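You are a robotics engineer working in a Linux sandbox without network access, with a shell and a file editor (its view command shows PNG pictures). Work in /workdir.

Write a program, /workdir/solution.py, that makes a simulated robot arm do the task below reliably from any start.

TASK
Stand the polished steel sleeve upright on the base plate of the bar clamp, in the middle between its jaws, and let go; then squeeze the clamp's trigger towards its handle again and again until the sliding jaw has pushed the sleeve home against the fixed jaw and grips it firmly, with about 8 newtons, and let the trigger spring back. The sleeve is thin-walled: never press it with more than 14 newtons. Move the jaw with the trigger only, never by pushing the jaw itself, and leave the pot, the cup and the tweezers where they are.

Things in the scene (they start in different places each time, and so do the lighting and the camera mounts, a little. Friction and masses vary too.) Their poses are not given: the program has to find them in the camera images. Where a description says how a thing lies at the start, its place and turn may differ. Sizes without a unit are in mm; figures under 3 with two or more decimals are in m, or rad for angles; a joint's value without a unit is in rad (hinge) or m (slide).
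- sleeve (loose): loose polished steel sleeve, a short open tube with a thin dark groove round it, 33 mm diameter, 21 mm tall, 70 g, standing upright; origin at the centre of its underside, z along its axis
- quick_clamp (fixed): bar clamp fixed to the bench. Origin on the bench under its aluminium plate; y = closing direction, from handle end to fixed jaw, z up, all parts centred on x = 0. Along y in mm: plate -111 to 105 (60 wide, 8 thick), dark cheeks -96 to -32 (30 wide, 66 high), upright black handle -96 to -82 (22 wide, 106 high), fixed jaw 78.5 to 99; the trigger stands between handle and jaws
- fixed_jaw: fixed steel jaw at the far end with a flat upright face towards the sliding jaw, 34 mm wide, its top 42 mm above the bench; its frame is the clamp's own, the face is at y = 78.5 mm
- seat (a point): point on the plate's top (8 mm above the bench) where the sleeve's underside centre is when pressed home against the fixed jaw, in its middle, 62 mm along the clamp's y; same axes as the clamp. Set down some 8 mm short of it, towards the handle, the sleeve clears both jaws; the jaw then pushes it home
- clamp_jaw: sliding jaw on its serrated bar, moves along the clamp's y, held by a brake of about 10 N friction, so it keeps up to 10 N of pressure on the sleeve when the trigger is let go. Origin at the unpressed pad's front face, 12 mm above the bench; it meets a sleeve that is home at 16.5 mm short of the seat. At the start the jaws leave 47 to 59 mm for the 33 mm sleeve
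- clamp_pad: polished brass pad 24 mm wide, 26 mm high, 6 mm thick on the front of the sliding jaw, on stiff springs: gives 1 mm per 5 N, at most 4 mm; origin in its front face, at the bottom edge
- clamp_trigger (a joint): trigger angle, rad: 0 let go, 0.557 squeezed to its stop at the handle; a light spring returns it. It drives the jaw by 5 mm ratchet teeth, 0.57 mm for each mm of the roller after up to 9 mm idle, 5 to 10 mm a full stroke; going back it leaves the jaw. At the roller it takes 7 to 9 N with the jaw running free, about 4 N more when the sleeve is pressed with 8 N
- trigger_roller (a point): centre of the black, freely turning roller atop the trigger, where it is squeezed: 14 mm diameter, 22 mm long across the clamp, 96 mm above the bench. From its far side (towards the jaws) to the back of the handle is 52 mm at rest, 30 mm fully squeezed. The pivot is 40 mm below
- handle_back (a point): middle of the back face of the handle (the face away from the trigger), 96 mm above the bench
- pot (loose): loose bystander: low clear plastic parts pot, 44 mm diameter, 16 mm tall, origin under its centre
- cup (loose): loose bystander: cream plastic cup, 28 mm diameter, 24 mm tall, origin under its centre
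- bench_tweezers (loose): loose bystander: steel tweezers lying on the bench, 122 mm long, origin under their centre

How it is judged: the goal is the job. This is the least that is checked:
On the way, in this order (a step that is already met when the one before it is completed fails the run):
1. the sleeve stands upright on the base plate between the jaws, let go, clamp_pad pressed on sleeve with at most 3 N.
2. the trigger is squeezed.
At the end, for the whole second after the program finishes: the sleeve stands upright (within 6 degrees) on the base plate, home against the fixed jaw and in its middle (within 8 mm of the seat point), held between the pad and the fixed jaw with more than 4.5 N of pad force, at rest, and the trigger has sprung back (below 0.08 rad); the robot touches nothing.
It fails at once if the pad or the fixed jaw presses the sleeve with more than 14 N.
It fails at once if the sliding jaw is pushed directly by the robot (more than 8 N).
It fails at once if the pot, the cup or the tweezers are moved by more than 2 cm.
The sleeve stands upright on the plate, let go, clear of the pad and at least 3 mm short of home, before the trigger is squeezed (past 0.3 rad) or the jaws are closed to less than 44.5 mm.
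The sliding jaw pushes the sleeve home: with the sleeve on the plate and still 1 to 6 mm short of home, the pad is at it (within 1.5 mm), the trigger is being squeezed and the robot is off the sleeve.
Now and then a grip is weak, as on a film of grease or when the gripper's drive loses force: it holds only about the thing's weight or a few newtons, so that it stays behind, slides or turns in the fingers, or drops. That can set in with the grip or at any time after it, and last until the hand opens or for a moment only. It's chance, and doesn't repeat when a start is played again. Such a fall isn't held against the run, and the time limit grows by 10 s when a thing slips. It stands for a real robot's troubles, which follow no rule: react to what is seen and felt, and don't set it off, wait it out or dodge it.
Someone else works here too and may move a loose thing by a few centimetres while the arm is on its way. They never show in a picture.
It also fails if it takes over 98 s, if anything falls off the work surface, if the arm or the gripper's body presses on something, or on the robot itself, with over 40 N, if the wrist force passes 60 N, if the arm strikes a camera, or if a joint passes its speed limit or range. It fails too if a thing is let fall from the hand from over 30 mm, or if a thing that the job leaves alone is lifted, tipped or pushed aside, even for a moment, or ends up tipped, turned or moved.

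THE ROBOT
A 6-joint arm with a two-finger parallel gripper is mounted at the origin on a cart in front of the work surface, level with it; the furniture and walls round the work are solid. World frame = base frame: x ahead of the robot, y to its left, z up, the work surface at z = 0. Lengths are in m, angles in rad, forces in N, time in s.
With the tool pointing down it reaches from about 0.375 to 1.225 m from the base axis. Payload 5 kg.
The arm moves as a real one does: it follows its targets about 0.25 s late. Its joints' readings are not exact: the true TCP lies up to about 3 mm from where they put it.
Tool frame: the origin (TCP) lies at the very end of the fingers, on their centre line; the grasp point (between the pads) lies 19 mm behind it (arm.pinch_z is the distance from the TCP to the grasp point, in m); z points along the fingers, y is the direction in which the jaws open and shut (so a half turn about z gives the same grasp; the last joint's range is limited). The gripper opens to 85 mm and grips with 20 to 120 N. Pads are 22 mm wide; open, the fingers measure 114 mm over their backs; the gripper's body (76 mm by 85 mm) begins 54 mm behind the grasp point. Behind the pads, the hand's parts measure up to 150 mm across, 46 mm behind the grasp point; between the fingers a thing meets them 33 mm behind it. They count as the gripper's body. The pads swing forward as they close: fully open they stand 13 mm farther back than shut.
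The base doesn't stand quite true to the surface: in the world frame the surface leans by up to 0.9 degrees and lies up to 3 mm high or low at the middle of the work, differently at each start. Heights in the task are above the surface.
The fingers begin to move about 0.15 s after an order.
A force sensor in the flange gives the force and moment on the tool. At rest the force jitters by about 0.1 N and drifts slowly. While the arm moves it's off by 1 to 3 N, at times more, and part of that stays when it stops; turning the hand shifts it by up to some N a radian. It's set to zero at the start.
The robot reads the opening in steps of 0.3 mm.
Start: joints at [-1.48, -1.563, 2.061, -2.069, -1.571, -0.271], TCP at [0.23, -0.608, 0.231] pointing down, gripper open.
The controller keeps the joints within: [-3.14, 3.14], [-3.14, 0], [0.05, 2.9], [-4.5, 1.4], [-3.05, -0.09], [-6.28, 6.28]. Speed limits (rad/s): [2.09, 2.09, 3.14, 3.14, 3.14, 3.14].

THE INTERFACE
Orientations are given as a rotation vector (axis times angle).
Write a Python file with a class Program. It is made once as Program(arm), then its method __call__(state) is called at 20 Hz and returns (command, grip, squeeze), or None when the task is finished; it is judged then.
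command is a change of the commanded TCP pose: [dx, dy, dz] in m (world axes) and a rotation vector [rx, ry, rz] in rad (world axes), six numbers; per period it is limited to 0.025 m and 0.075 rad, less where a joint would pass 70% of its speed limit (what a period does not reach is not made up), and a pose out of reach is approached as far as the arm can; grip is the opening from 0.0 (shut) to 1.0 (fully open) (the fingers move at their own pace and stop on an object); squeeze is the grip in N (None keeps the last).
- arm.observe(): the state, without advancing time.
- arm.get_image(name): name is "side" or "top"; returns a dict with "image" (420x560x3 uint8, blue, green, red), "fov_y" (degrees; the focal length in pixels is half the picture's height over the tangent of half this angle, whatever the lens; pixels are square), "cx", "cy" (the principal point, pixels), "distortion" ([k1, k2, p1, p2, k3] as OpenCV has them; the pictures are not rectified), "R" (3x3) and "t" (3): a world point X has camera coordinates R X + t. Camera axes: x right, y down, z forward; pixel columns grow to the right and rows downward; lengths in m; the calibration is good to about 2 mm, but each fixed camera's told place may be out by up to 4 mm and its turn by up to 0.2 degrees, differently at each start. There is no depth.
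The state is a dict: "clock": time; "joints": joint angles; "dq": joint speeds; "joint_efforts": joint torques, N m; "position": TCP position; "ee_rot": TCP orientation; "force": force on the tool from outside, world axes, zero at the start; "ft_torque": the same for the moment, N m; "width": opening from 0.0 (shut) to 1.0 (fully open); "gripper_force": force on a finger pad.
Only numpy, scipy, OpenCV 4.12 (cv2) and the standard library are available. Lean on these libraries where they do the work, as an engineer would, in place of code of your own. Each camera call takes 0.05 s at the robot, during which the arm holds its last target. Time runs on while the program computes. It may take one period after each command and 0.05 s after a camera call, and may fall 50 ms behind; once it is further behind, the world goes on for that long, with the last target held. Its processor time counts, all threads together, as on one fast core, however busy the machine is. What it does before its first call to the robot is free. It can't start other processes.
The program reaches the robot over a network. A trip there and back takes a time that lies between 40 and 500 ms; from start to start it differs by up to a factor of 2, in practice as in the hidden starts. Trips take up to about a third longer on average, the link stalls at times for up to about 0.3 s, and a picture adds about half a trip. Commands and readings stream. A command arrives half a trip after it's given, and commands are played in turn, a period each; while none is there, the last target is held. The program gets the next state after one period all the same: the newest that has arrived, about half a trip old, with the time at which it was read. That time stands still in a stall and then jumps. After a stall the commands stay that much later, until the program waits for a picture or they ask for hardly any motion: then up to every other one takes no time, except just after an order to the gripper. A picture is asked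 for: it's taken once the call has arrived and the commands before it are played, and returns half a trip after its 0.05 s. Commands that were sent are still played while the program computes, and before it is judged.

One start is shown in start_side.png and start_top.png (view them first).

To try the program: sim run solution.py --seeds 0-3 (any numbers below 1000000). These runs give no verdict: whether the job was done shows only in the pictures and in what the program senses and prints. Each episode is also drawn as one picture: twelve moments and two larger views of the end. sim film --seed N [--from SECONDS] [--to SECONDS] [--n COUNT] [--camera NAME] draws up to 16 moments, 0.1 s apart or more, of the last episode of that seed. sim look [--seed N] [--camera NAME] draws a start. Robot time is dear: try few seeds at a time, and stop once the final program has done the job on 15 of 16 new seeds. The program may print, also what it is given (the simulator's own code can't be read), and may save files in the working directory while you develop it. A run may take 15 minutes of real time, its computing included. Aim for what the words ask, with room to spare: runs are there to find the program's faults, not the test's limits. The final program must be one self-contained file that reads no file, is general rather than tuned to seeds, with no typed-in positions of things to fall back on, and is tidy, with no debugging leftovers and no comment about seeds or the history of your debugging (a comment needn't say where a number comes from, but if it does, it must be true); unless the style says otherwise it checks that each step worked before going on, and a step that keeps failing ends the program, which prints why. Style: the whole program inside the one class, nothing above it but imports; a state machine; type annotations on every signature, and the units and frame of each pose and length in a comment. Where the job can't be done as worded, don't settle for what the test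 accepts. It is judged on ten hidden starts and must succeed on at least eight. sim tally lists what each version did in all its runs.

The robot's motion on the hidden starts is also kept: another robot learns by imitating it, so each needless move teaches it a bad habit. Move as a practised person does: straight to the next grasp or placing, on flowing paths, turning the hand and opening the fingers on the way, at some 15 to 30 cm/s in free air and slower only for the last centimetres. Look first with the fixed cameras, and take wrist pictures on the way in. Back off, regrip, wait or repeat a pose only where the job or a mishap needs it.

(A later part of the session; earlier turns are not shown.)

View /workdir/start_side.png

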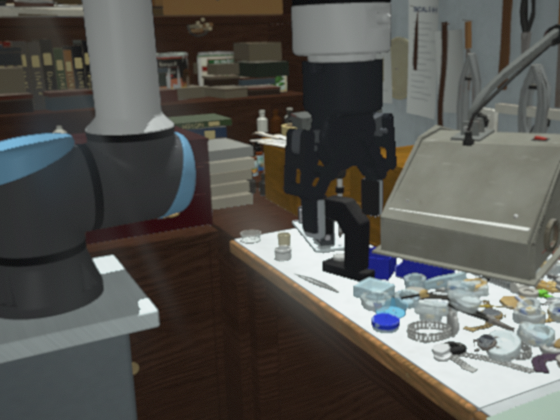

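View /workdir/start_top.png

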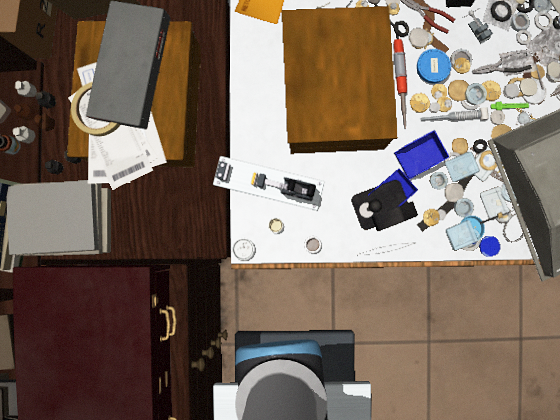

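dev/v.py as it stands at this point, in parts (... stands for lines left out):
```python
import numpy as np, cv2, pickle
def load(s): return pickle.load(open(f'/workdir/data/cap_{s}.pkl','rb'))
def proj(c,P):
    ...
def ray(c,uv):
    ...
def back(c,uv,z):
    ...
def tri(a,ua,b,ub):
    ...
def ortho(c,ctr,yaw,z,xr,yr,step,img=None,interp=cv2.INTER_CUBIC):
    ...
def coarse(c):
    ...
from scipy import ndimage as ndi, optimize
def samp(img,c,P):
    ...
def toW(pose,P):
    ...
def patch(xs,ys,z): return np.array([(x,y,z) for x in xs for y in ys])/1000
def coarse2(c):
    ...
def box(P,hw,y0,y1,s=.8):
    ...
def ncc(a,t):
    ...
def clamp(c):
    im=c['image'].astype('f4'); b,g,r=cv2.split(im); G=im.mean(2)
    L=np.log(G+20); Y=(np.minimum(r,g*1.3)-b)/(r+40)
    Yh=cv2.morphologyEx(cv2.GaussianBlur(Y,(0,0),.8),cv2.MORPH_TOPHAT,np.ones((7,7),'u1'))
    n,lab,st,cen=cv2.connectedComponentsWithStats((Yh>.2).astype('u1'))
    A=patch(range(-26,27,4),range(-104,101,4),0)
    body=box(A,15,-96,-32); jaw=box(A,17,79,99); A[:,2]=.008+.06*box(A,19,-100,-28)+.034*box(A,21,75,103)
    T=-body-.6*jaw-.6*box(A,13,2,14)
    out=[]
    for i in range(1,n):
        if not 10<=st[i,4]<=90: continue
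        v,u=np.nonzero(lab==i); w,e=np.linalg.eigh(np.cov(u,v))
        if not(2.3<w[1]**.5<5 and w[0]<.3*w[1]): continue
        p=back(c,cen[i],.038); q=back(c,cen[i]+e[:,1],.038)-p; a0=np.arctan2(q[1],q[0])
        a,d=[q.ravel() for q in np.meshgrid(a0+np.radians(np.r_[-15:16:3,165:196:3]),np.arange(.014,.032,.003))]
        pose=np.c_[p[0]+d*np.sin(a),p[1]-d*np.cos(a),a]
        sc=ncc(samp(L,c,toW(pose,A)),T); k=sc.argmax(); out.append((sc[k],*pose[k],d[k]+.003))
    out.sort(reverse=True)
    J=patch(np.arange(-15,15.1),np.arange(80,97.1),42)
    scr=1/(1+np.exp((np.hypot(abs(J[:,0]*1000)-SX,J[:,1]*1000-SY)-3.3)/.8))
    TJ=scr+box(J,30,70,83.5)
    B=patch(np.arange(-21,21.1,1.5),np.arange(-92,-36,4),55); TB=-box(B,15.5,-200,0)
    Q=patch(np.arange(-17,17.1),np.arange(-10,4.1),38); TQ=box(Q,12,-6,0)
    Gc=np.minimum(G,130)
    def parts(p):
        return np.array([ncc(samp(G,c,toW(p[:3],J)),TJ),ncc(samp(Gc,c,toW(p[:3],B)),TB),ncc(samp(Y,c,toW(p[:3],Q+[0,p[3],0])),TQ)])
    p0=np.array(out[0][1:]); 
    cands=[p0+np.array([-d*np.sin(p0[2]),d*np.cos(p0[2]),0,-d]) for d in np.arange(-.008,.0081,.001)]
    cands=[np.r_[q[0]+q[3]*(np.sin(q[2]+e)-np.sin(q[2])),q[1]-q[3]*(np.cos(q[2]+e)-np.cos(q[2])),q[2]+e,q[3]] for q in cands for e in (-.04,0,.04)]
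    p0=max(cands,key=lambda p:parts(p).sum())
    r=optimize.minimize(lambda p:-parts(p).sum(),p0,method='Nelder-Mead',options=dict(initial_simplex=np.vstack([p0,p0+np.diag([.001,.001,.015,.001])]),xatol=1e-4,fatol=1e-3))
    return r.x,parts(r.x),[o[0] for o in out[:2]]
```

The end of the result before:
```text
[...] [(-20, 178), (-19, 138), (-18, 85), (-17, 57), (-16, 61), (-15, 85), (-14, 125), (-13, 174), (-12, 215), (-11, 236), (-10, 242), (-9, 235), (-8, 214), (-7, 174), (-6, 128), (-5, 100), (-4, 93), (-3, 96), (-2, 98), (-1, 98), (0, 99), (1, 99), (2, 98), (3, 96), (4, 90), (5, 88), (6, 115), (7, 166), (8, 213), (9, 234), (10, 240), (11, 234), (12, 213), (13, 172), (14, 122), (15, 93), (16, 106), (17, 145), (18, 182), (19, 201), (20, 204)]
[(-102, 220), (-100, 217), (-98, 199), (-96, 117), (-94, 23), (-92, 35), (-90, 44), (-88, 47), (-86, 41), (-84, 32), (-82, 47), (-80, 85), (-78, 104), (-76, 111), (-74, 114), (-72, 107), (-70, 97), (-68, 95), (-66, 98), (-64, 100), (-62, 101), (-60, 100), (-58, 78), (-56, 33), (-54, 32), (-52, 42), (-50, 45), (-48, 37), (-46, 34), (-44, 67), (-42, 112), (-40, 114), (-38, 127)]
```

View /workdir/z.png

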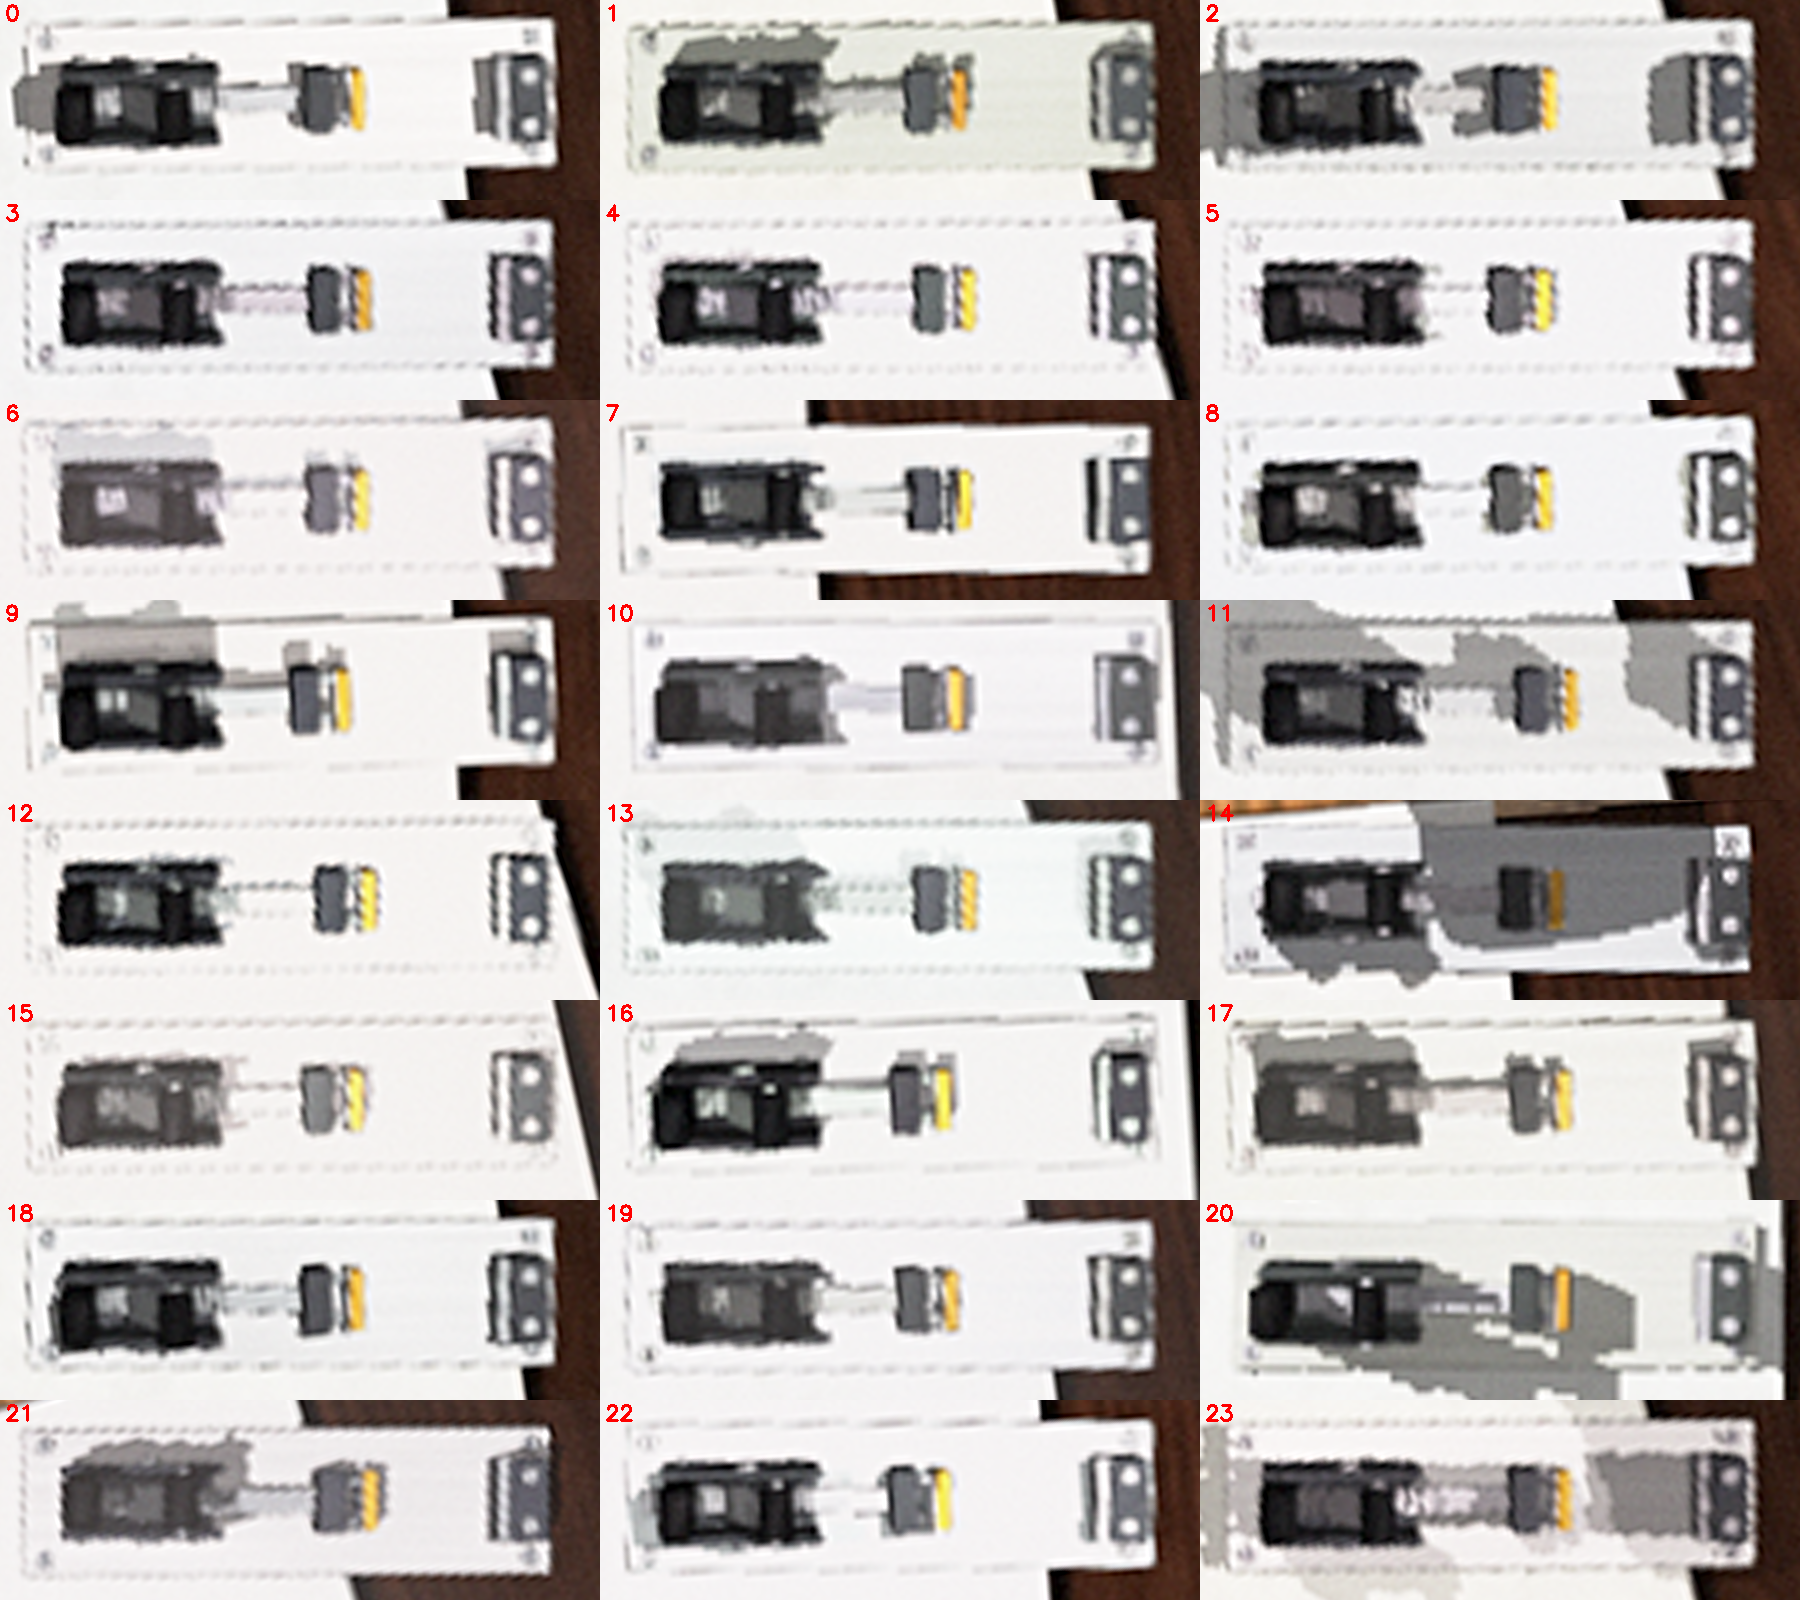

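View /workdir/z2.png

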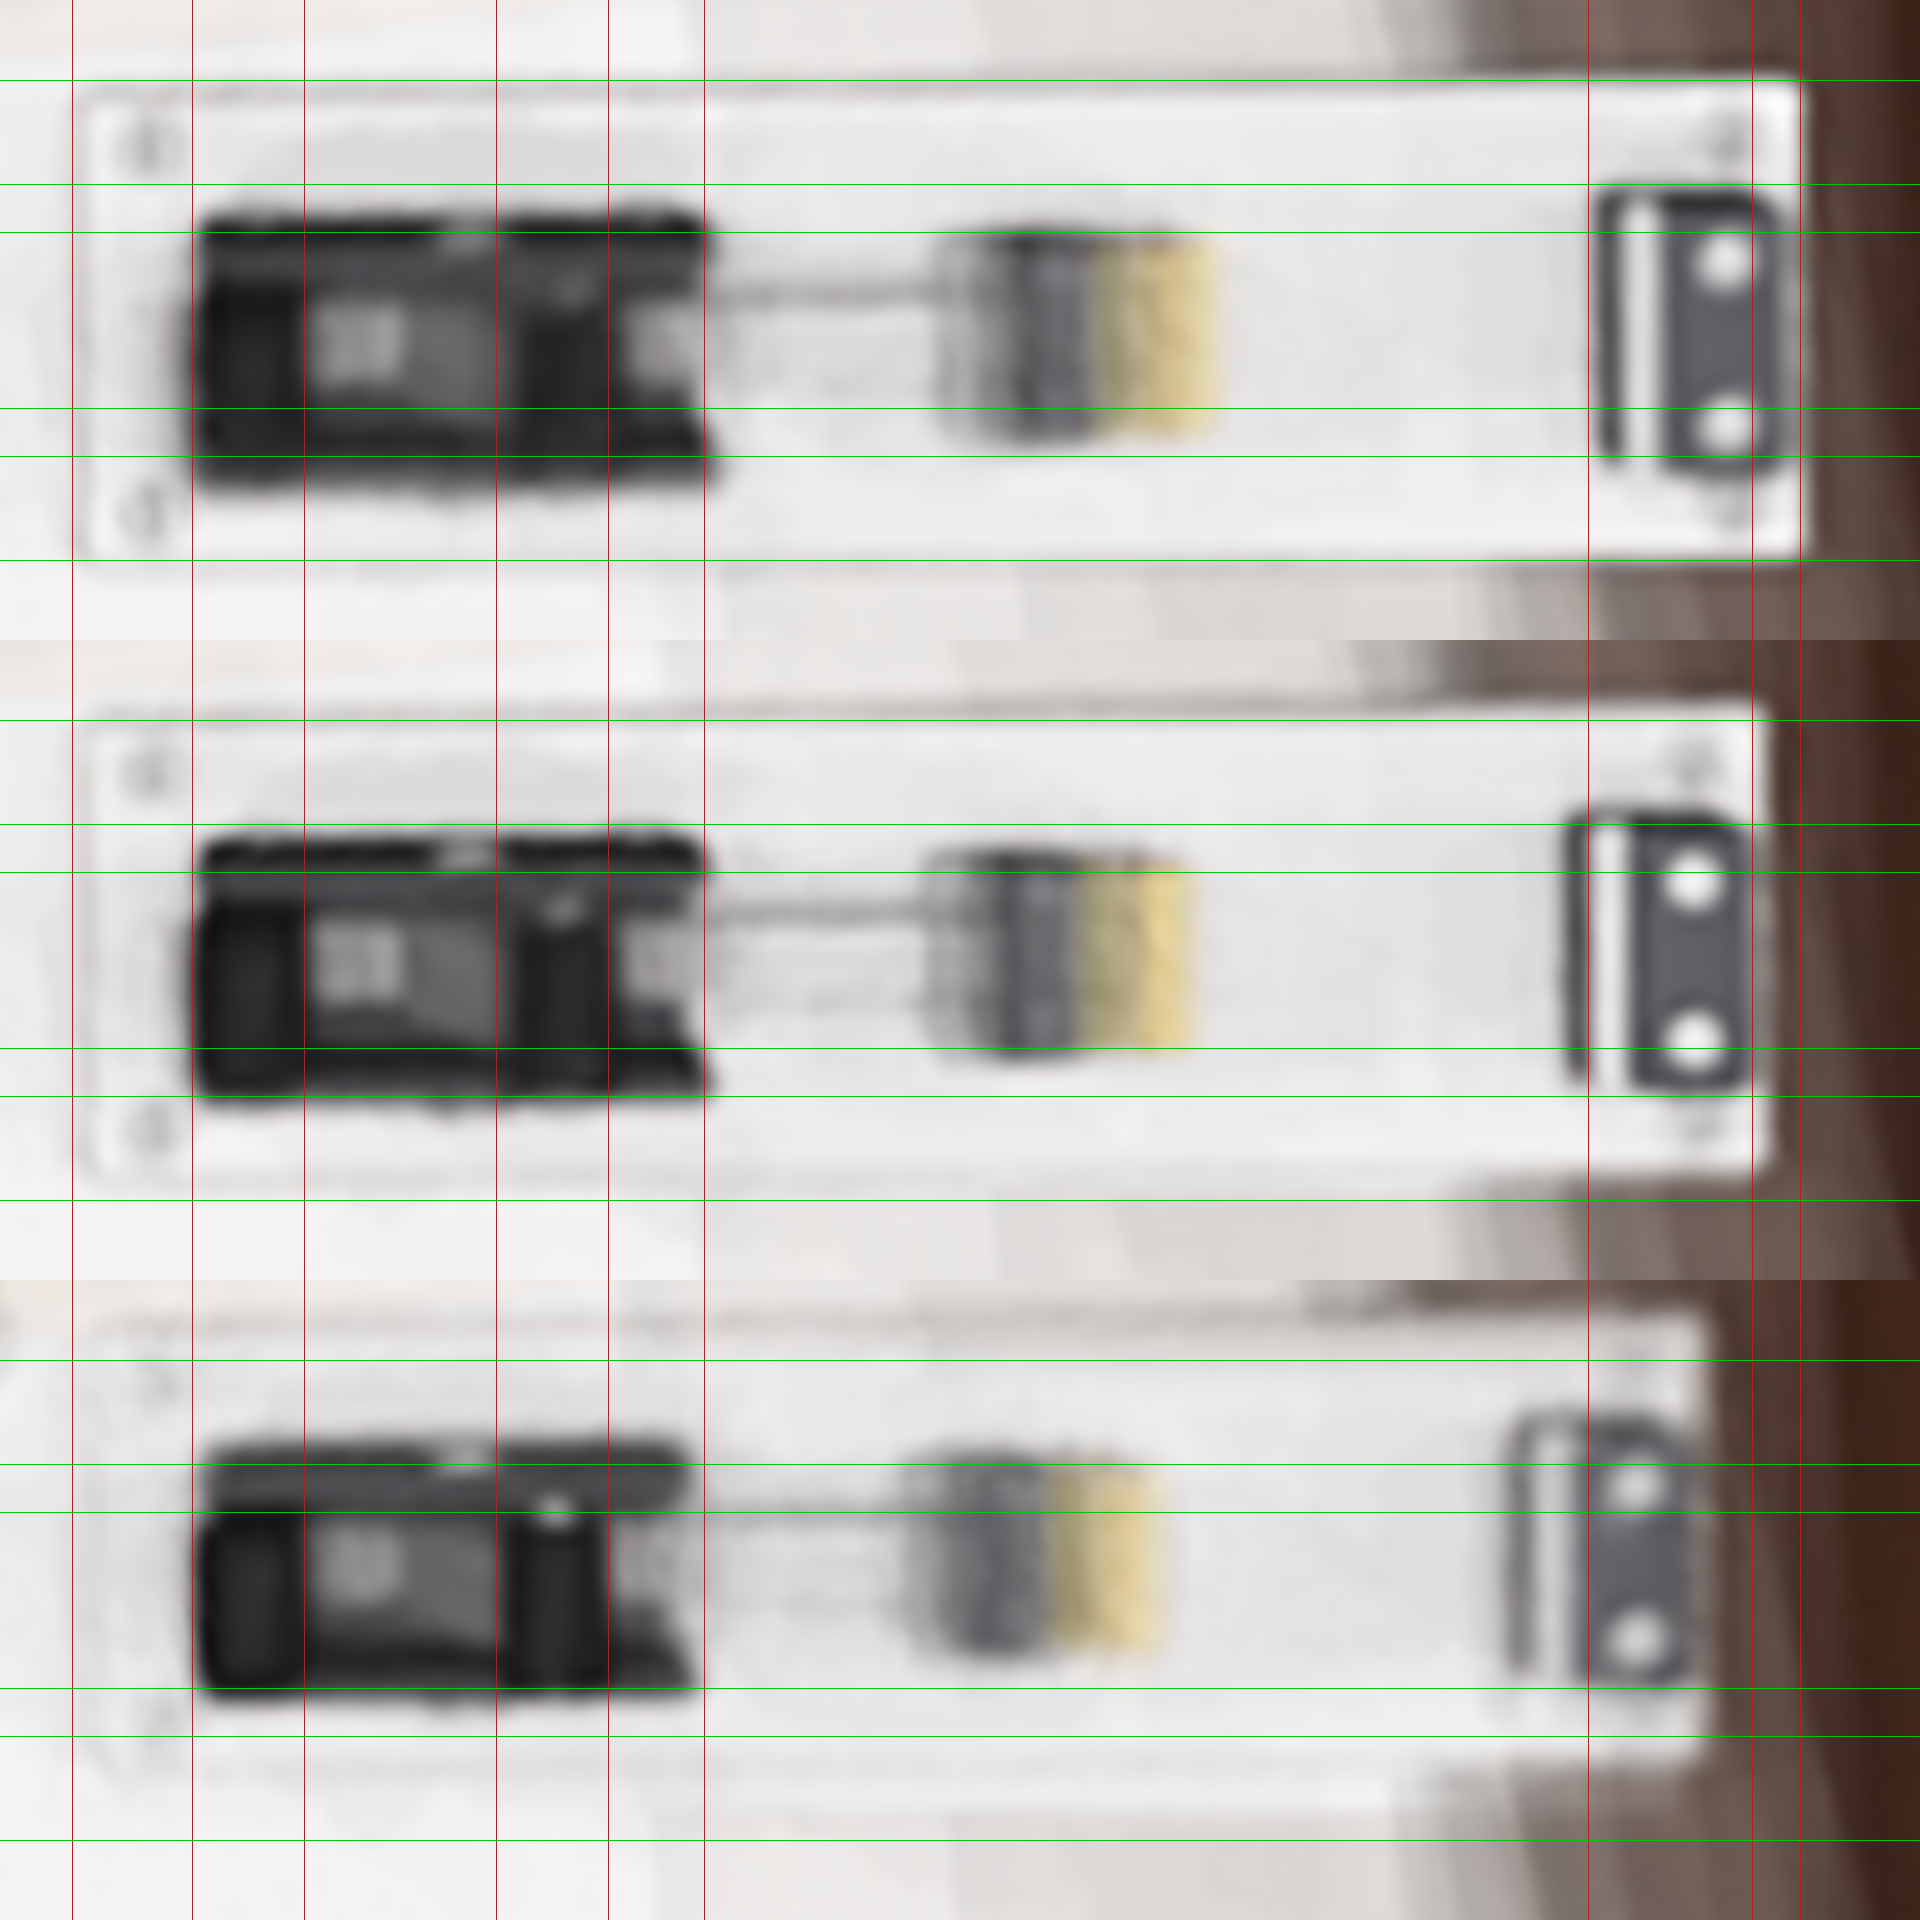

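```bash
cd /workdir/dev; sed -i 's/np.arange(-92,-36,4),55)/np.arange(-92,-36,4),40)/' v.py; cat >> v.py <<'E'
def ring(r,n=16): a=np.arange(n)*2*np.pi/n; return np.c_[r*np.cos(a),r*np.sin(a),a*0]
def sleeves(c,ctr):
    st=.0015; o=ortho(c,ctr,0,.021,(-.25,.25),(-.3,.3),st,c['image'].astype('f4'),cv2.INTER_LINEAR)
    L=np.log(o.mean(2)+10)
    sh=lambda A,d: np.roll(A,(-int(round(d[0]/st)),-int(round(d[1]/st))),(0,1))
    e=np.array([np.clip(sh(L,a)-sh(L,b),-.3,.2) for a,b in zip(ring(.0148),ring(.0102))])
    m=cv2.blur(o,(9,9)); red=(m[...,2]-m[...,1])/(m[...,2]+10); yel=(m[...,1]-m[...,0])/(m[...,2]+10)
    S=e.mean(0)-e.std(0)
    out=[]
    for k in range(4):
        i=np.unravel_index(S.argmax(),S.shape); out.append((S[i],ctr[0]-.25+i[0]*st,ctr[1]-.3+i[1]*st,red[i],yel[i])); S[max(i[0]-10,0):i[0]+10,max(i[1]-10,0):i[1]+10]=-1
    return out
E
cat > a2.py <<'E'
from v import *
np.set_printoptions(suppress=True,linewidth=200)
ims=[]
for s in range(24):
    c=load(s)['top']; b,q,o=clamp(c); o=sleeves(c,b[:2]); print(s,*np.round(o[:3],3))
    im=ortho(c,o[0][1:3],0,.021,(-.03,.03),(-.03,.03),.00025); cv2.circle(im,(120,120),66,(0,200,0)); cv2.putText(im,str(s),(5,20),0,.7,(0,0,255),2); ims.append(im)
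cv2.imwrite('../z.png',np.vstack([np.hstack(ims[i*6:i*6+6]) for i in range(4)]))
E
python3 a2.py
```

View /workdir/z.png

```text
0 [0.2   0.485 0.023 0.069 0.052] [ 0.155  0.563  0.065  0.001 -0.024] [ 0.111  0.563 -0.035  0.038 -0.032]
1 [0.2   0.418 0.109 0.085 0.084] [ 0.145  0.628 -0.178  0.292  0.331] [ 0.113  0.367  0.259  0.55  -0.064]
2 [0.2   0.451 0.004 0.079 0.064] [ 0.178  0.559  0.05  -0.009 -0.064] [ 0.14   0.553 -0.002  0.022 -0.013]
3 [0.193 0.474 0.016 0.065 0.038] [ 0.161  0.507 -0.173  0.044  0.036] [0.092 0.803 0.264 0.016 0.034]
4 [ 0.134  0.62  -0.016  0.281  0.337] [0.103 0.68  0.196 0.28  0.334] [0.095 0.596 0.2   0.28  0.341]
5 [ 0.159  0.545  0.013  0.041 -0.044] [0.111 0.641 0.197 0.303 0.321] [ 0.101  0.525 -0.028  0.051 -0.038]
6 [ 0.086  0.625 -0.012  0.157  0.097] [ 0.075  0.37   0.255  0.471 -0.015] [0.072 0.454 0.068 0.051 0.027]
7 [ 0.144  0.47   0.11   0.005 -0.013] [ 0.128  0.23   0.254  0.477 -0.021] [0.122 0.53  0.008 0.064 0.046]
8 [ 0.149  0.557 -0.042  0.047 -0.008] [ 0.129  0.475 -0.162  0.036 -0.059] [ 0.107  0.326  0.252  0.487 -0.023]
9 [ 0.2    0.571  0.009  0.034 -0.053] [0.142 0.481 0.081 0.066 0.053] [ 0.098  0.55  -0.033  0.011 -0.038]
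10 [0.2   0.426 0.023 0.077 0.049] [ 0.125  0.551 -0.082  0.052 -0.006] [ 0.096  0.633 -0.184  0.295  0.33 ]
11 [0.2   0.428 0.034 0.08  0.048] [ 0.133  0.533  0.073  0.011 -0.065] [ 0.11   0.314  0.253  0.501 -0.055]
12 [ 0.185  0.528 -0.071  0.027 -0.051] [ 0.134  0.543 -0.032  0.024 -0.055] [0.134 0.438 0.015 0.056 0.043]
13 [0.194 0.437 0.093 0.054 0.051] [ 0.152  0.516 -0.026 -0.012  0.005] [ 0.138  0.53   0.013 -0.016  0.004]
14 [ 0.2    0.47  -0.057  0.084  0.056] [ 0.144  0.438  0.132  0.014 -0.029] [ 0.124  0.432  0.076  0.028 -0.024]
15 [0.107 0.68  0.297 0.051 0.07 ] [ 0.075  0.54  -0.077  0.059  0.002] [ 0.073  0.516 -0.129  0.058  0.01 ]
16 [0.177 0.434 0.024 0.06  0.055] [ 0.147  0.554 -0.095 -0.015 -0.062] [ 0.105  0.626 -0.017  0.279  0.342]
17 [ 0.196  0.433 -0.013  0.093  0.079] [ 0.12   0.532 -0.066  0.03   0.031] [0.086 0.315 0.255 0.433 0.041]
18 [0.2   0.489 0.048 0.075 0.063] [ 0.177  0.559 -0.052  0.02  -0.03 ] [ 0.136  0.568 -0.009  0.011 -0.035]
19 [0.174 0.425 0.035 0.072 0.041] [ 0.128  0.512 -0.02   0.032 -0.016] [ 0.115  0.518  0.022  0.023 -0.004]
20 [0.2   0.431 0.09  0.077 0.056] [ 0.121  0.552 -0.094  0.034 -0.018] [ 0.113  0.552  0.095 -0.014  0.003]
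21 [ 0.196  0.48  -0.05   0.064  0.034] [ 0.116  0.474  0.128  0.025 -0.058] [0.089 0.438 0.391 0.048 0.071]
22 [0.173 0.453 0.082 0.072 0.053] [ 0.131  0.555  0.01   0.038 -0.04 ] [ 0.103  0.547 -0.035  0.034 -0.028]
23 [ 0.2    0.414 -0.073  0.092  0.07 ] [0.179 0.429 0.1   0.101 0.194] [ 0.142  0.334  0.253  0.496 -0.024]
```

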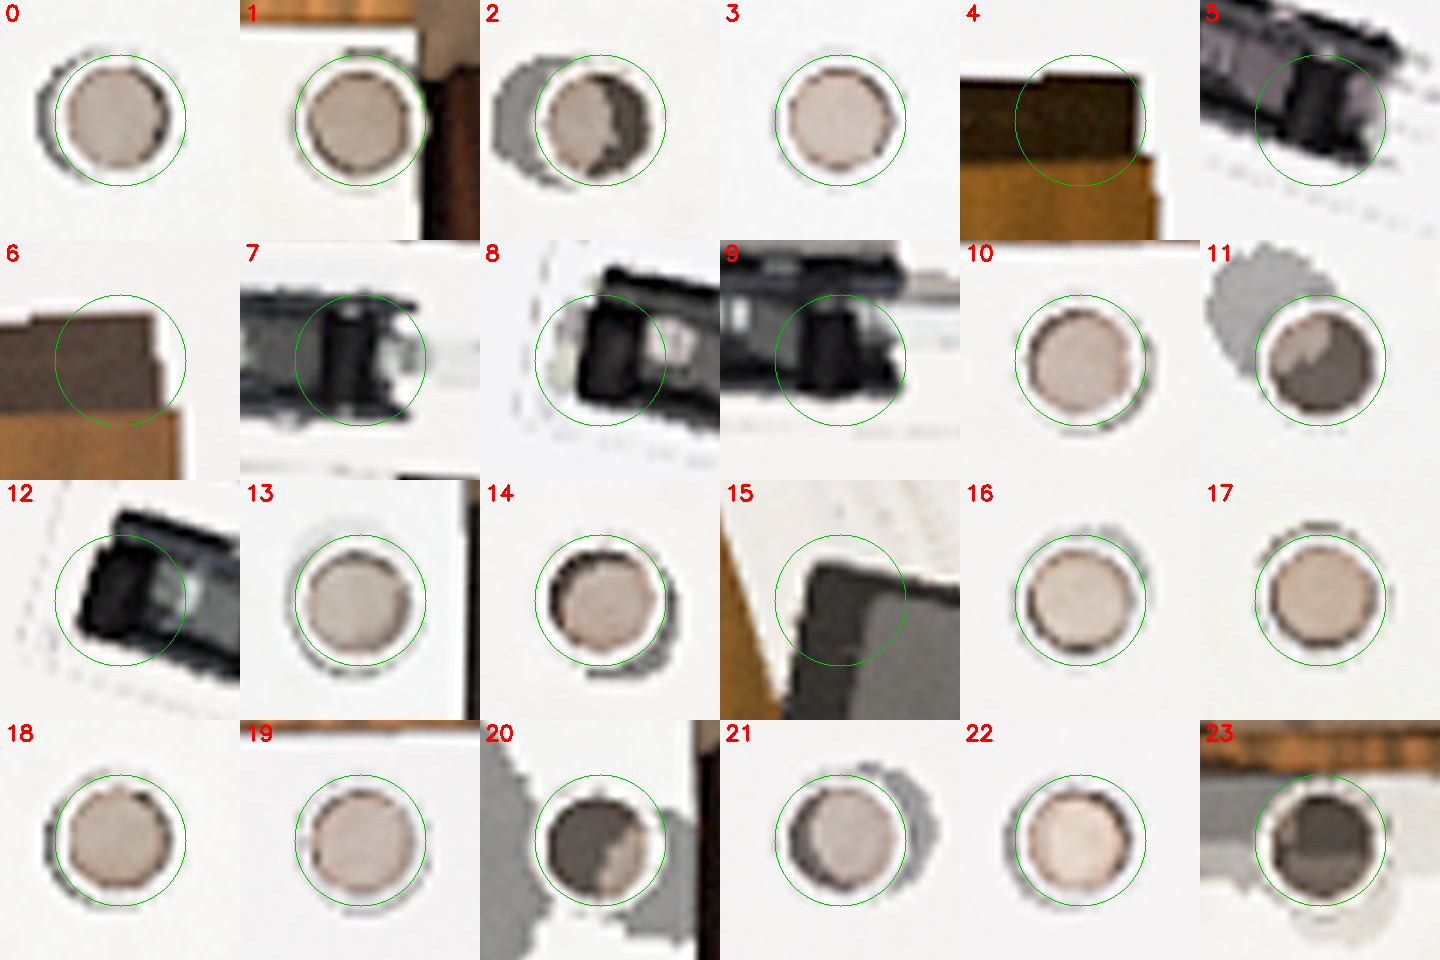

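```bash
cd /workdir/dev; cat > ex1.py <<'E'
import sys; sys.path.insert(0,'/workdir/dev')
from v import *
from scipy.spatial.transform import Rotation as Ro
class Program:
    def __init__(s,arm):
        s.arm=arm; s.g=None; s.log=[]; s.pics=[]; s.grip=1.; s.tag=''
    def __call__(s,st):
        s.st=st
        if s.g is None:
            s.p=st['position'].copy(); y=Ro.from_rotvec(st['ee_rot']).as_matrix()[:,1]; s.a=np.arctan2(-y[1],-y[0]); s.g=s.run()
        try: d=next(s.g)
        except StopIteration:
            pickle.dump((s.log,s.pics),open('/workdir/data/ex1.pkl','wb')); return None
        s.log.append(dict(st,grip=s.grip,tag=s.tag,cmd=s.p.copy()))
        return (np.zeros(6) if d is None else d),s.grip,20
    def go(s,p,a,v=.2):
        p=np.array(p); p0=s.p.copy(); a0=s.a; n=int(max(np.linalg.norm(p-p0)/v*1.5,abs(a-a0)*1.3,.3)/.05)
        for i in range(1,n+1):
            u=i/n; u=u*u*(3-2*u); q=p0+u*(p-p0); b=a0+u*(a-a0); d=np.r_[q-s.p,0,0,b-s.a]; s.p=q; s.a=b; yield d
    def wait(s,t):
        for i in range(int(t/.05)): yield
    def pic(s,tag):
        yield from s.wait(.5)
        s.pics.append(dict(tag=tag,top=s.arm.get_image('top'),side=s.arm.get_image('side'),st=s.arm.observe()))
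    def ramp(s,w,rate):
        while abs(s.grip*85-w)>1e-6:
            s.grip+=np.clip(w-s.grip*85,-rate*.05,rate*.05)/85; yield
    def run(s):
        c=s.arm.get_image('top'); b,_,_=clamp(c); a=(b[2]+np.pi)%(2*np.pi)-np.pi; sl=np.array(sleeves(c,b[:2])[0][1:3]); print(b,sl)
        W=lambda x,y,z: toW(b[:3],np.array([[x,y,z]]))[0]
        yield from s.go((.27,-.35,.24),a,.3)
        yield from s.go((.40,-.12,.24),a,.3); yield from s.pic('high')
        yield from s.go((sl[0]-.03,sl[1]-.07,.13),a); yield from s.pic('beside')
        yield from s.go((sl[0],sl[1],.13),a); yield from s.pic('above')
        s.grip=55/85
        yield from s.go((sl[0],sl[1],.04),a); yield from s.pic('low')
        yield from s.go((sl[0],sl[1],.006),a,.05); yield from s.wait(.5)
        s.tag='close'; yield from s.ramp(40,100); yield from s.ramp(28,4); yield from s.wait(.3);s.grip=0; yield from s.wait(.7)
        s.tag='carry'; yield from s.go((sl[0],sl[1],.07),a)
        y=(b[3]+.0785)/2
        yield from s.go(W(0,y,.07),a); yield from s.pic('held')
        yield from s.go(W(0,y,.022),a,.06); s.tag='down'
        yield from s.go(W(0,y,.0135),a,.01); yield from s.wait(.5)
        s.tag='open'; s.grip=50/85; yield from s.wait(.6)
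        yield from s.go(W(0,y,.125),a); s.grip=1
        yield from s.go(W(0,-.07,.125),a+np.pi/2); yield from s.pic('trig')
        yield from s.go(W(0,-.07,.078),a+np.pi/2,.06)
        yield from s.go(W(0,-.079,.078),a+np.pi/2,.06); yield from s.pic('trig2')
        s.tag='sq1'; f0=s.st['force'].copy()
        while s.grip*85>30 and s.st['gripper_force']<14 and np.linalg.norm(s.st['force']-f0)<14: s.grip-=.6/85; yield
        yield from s.pic('sq1'); s.grip=1; yield from s.wait(1.2)
        for k in (2,3):
            s.tag='sq%d'%k; f0=s.st['force'].copy()
            while s.grip*85>30 and s.st['gripper_force']<13 and np.linalg.norm(s.st['force']-f0)<12.5: s.grip-=.4/85; yield
            yield from s.pic(s.tag); s.grip=1; yield from s.wait(1.2)
        s.tag='up'; yield from s.go(W(0,-.079,.13),a+np.pi/2); yield from s.pic('end')
E
cd ..; sim run dev/ex1.py --seeds 0
```

```text
seed 0: stopped at 9.39 s: the arm or the gripper's body pressed on something with over 40 N (gripper body on clamp_roller_c0) (9.39 s, 0.19 s of it while the program computed)
  peaks (forces smoothed over 0.04 s; joint_speed as a share of its limit): {'wrist_N': 40.72, 'joint_speed': 0.32}
  printed:
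    [0.56262503 0.05483219 6.19105839 0.025999  ] [0.48512503 0.02333219]
seed 0 drawn, picture: /workdir/pics/film_28_0.png
1 run
```

View /workdir/pics/film_28_0.png

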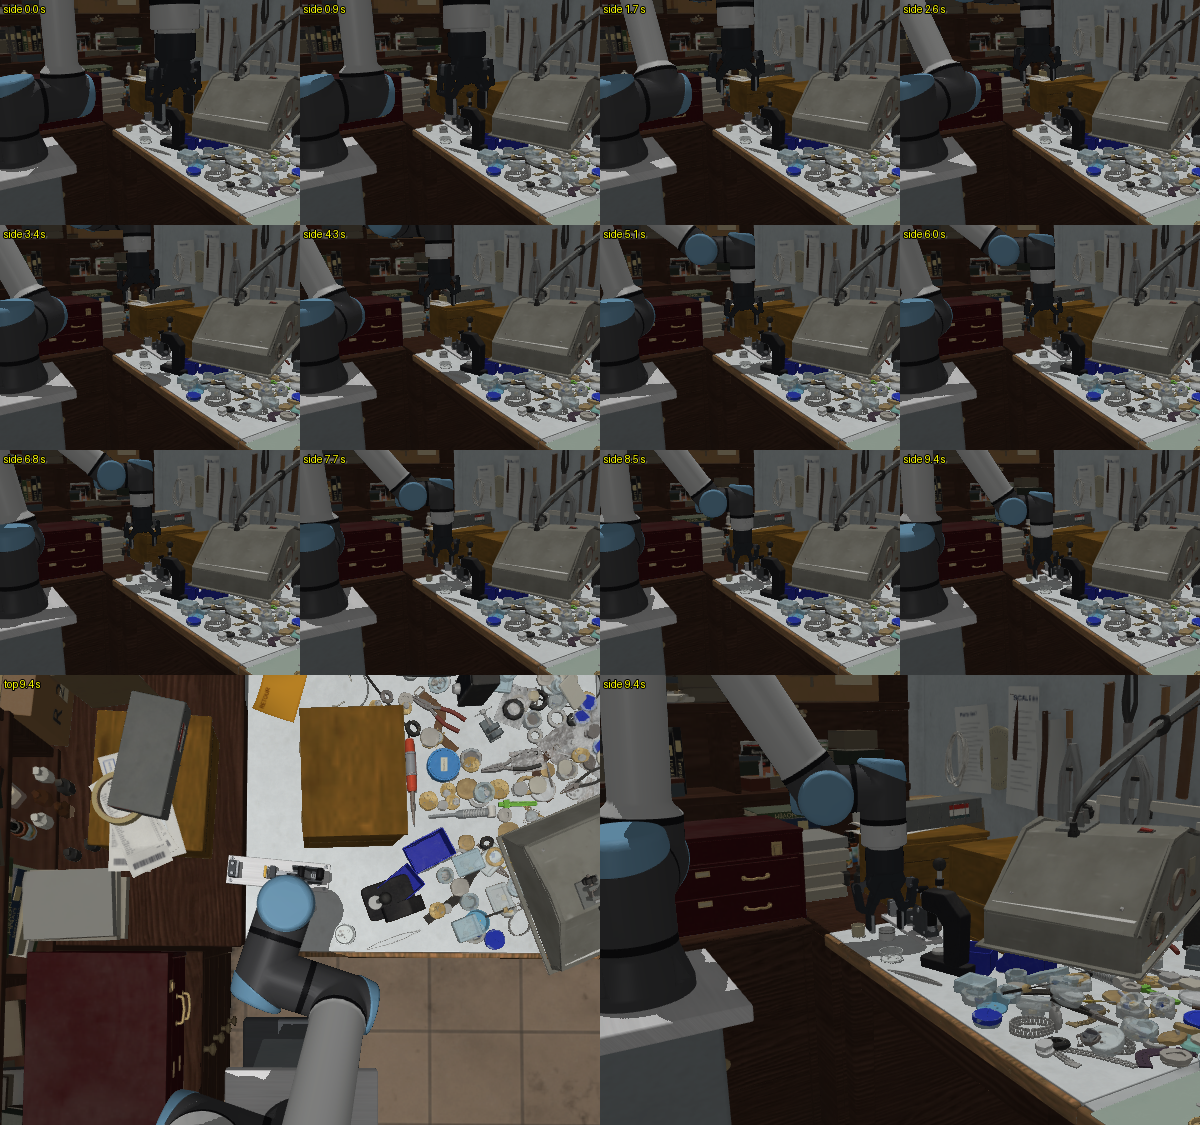

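```bash
cd /workdir/dev; python3 - <<'E'
s=open('ex1.py').read()
s=s.replace("s.pics.append(dict(tag=tag,top=s.arm.get_image('top'),side=s.arm.get_image('side'),st=s.arm.observe()))","s.pics.append(dict(tag=tag,top=s.arm.get_image('top'),side=s.arm.get_image('side'),st=s.arm.observe())); pickle.dump((s.log,s.pics),open('/workdir/data/ex1.pkl','wb'))")
s=s.replace("sl[1]-.07,.13),a)","sl[1]-.07,.13),a+1)").replace("sl[1],.13),a)","sl[1],.13),a+1.4)").replace("sl[1],.04),a)","sl[1],.04),a+1.4)").replace("sl[1],.006),a,","sl[1],.006),a+1.4,").replace("sl[1],.07),a)","sl[1],.07),a+1.4)")
s=s.replace("yield from s.go(W(0,y,.07),a); yield from s.pic('held')","yield from s.go(W(-.05,y,.07),a+.5); yield from s.go(W(0,y,.07),a); yield from s.pic('held')")
open('ex1.py','w').write(s)
E
cd ..; sim run dev/ex1.py --seeds 0; cd dev; cat > a3.py <<'E'
from v import *
log,pics=pickle.load(open('../data/ex1.pkl','rb'))
ims=[]
for p in pics:
    a=cv2.resize(p['top']['image'][130:290,190:390],None,fx=3,fy=3,interpolation=cv2.INTER_CUBIC); cv2.putText(a,p['tag'],(5,20),0,.7,(0,0,255),2); ims.append(a)
while len(ims)%3: ims.append(ims[0]*0)
cv2.imwrite('../z.png',np.vstack([np.hstack(ims[i:i+3]) for i in range(0,len(ims),3)]))
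import matplotlib
E
python3 a3.py
```

View /workdir/z.png

```text
seed 0: ran (52.53 s, 0.15 s of it while the program computed)
  peaks (forces smoothed over 0.04 s; joint_speed as a share of its limit): {'wrist_N': 25.94, 'joint_speed': 0.42}
  printed:
    [0.56262503 0.05483219 6.19105839 0.025999  ] [0.48512503 0.02333219]
seed 0 drawn, picture: /workdir/pics/film_29_0.png
1 run
Traceback (most recent call last):
  File "/workdir/dev/a3.py", line 8, in <module>
    import matplotlib
ModuleNotFoundError: No module named 'matplotlib'
```

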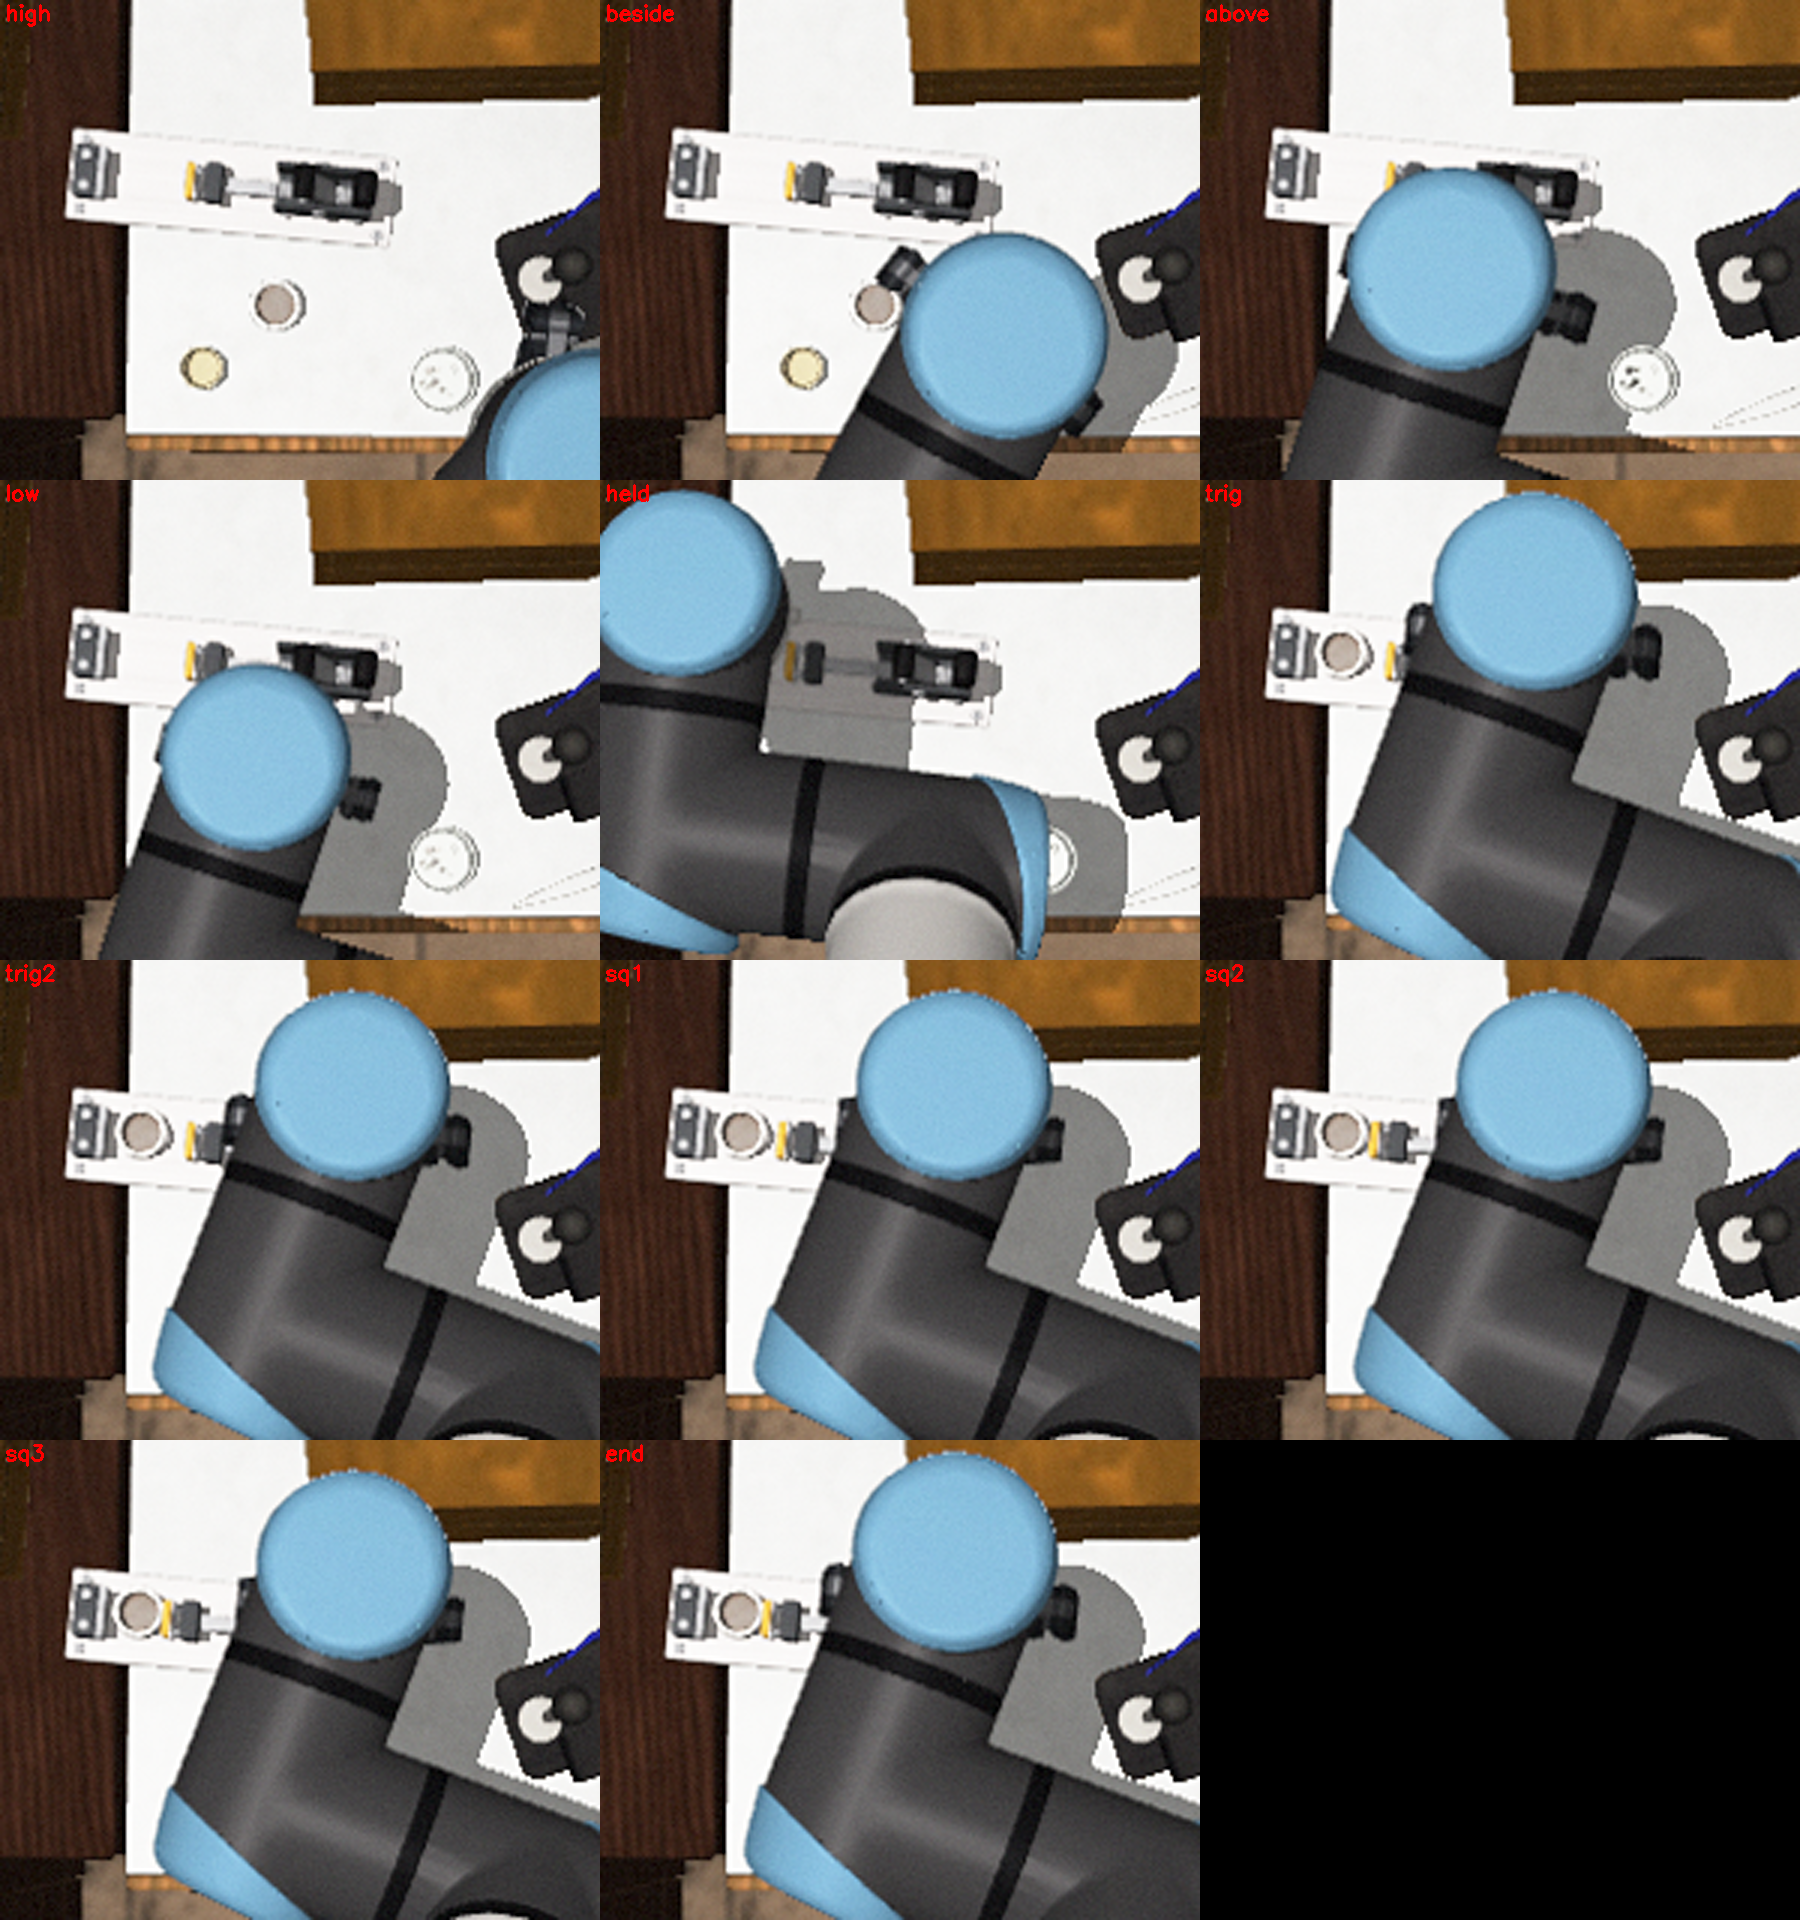

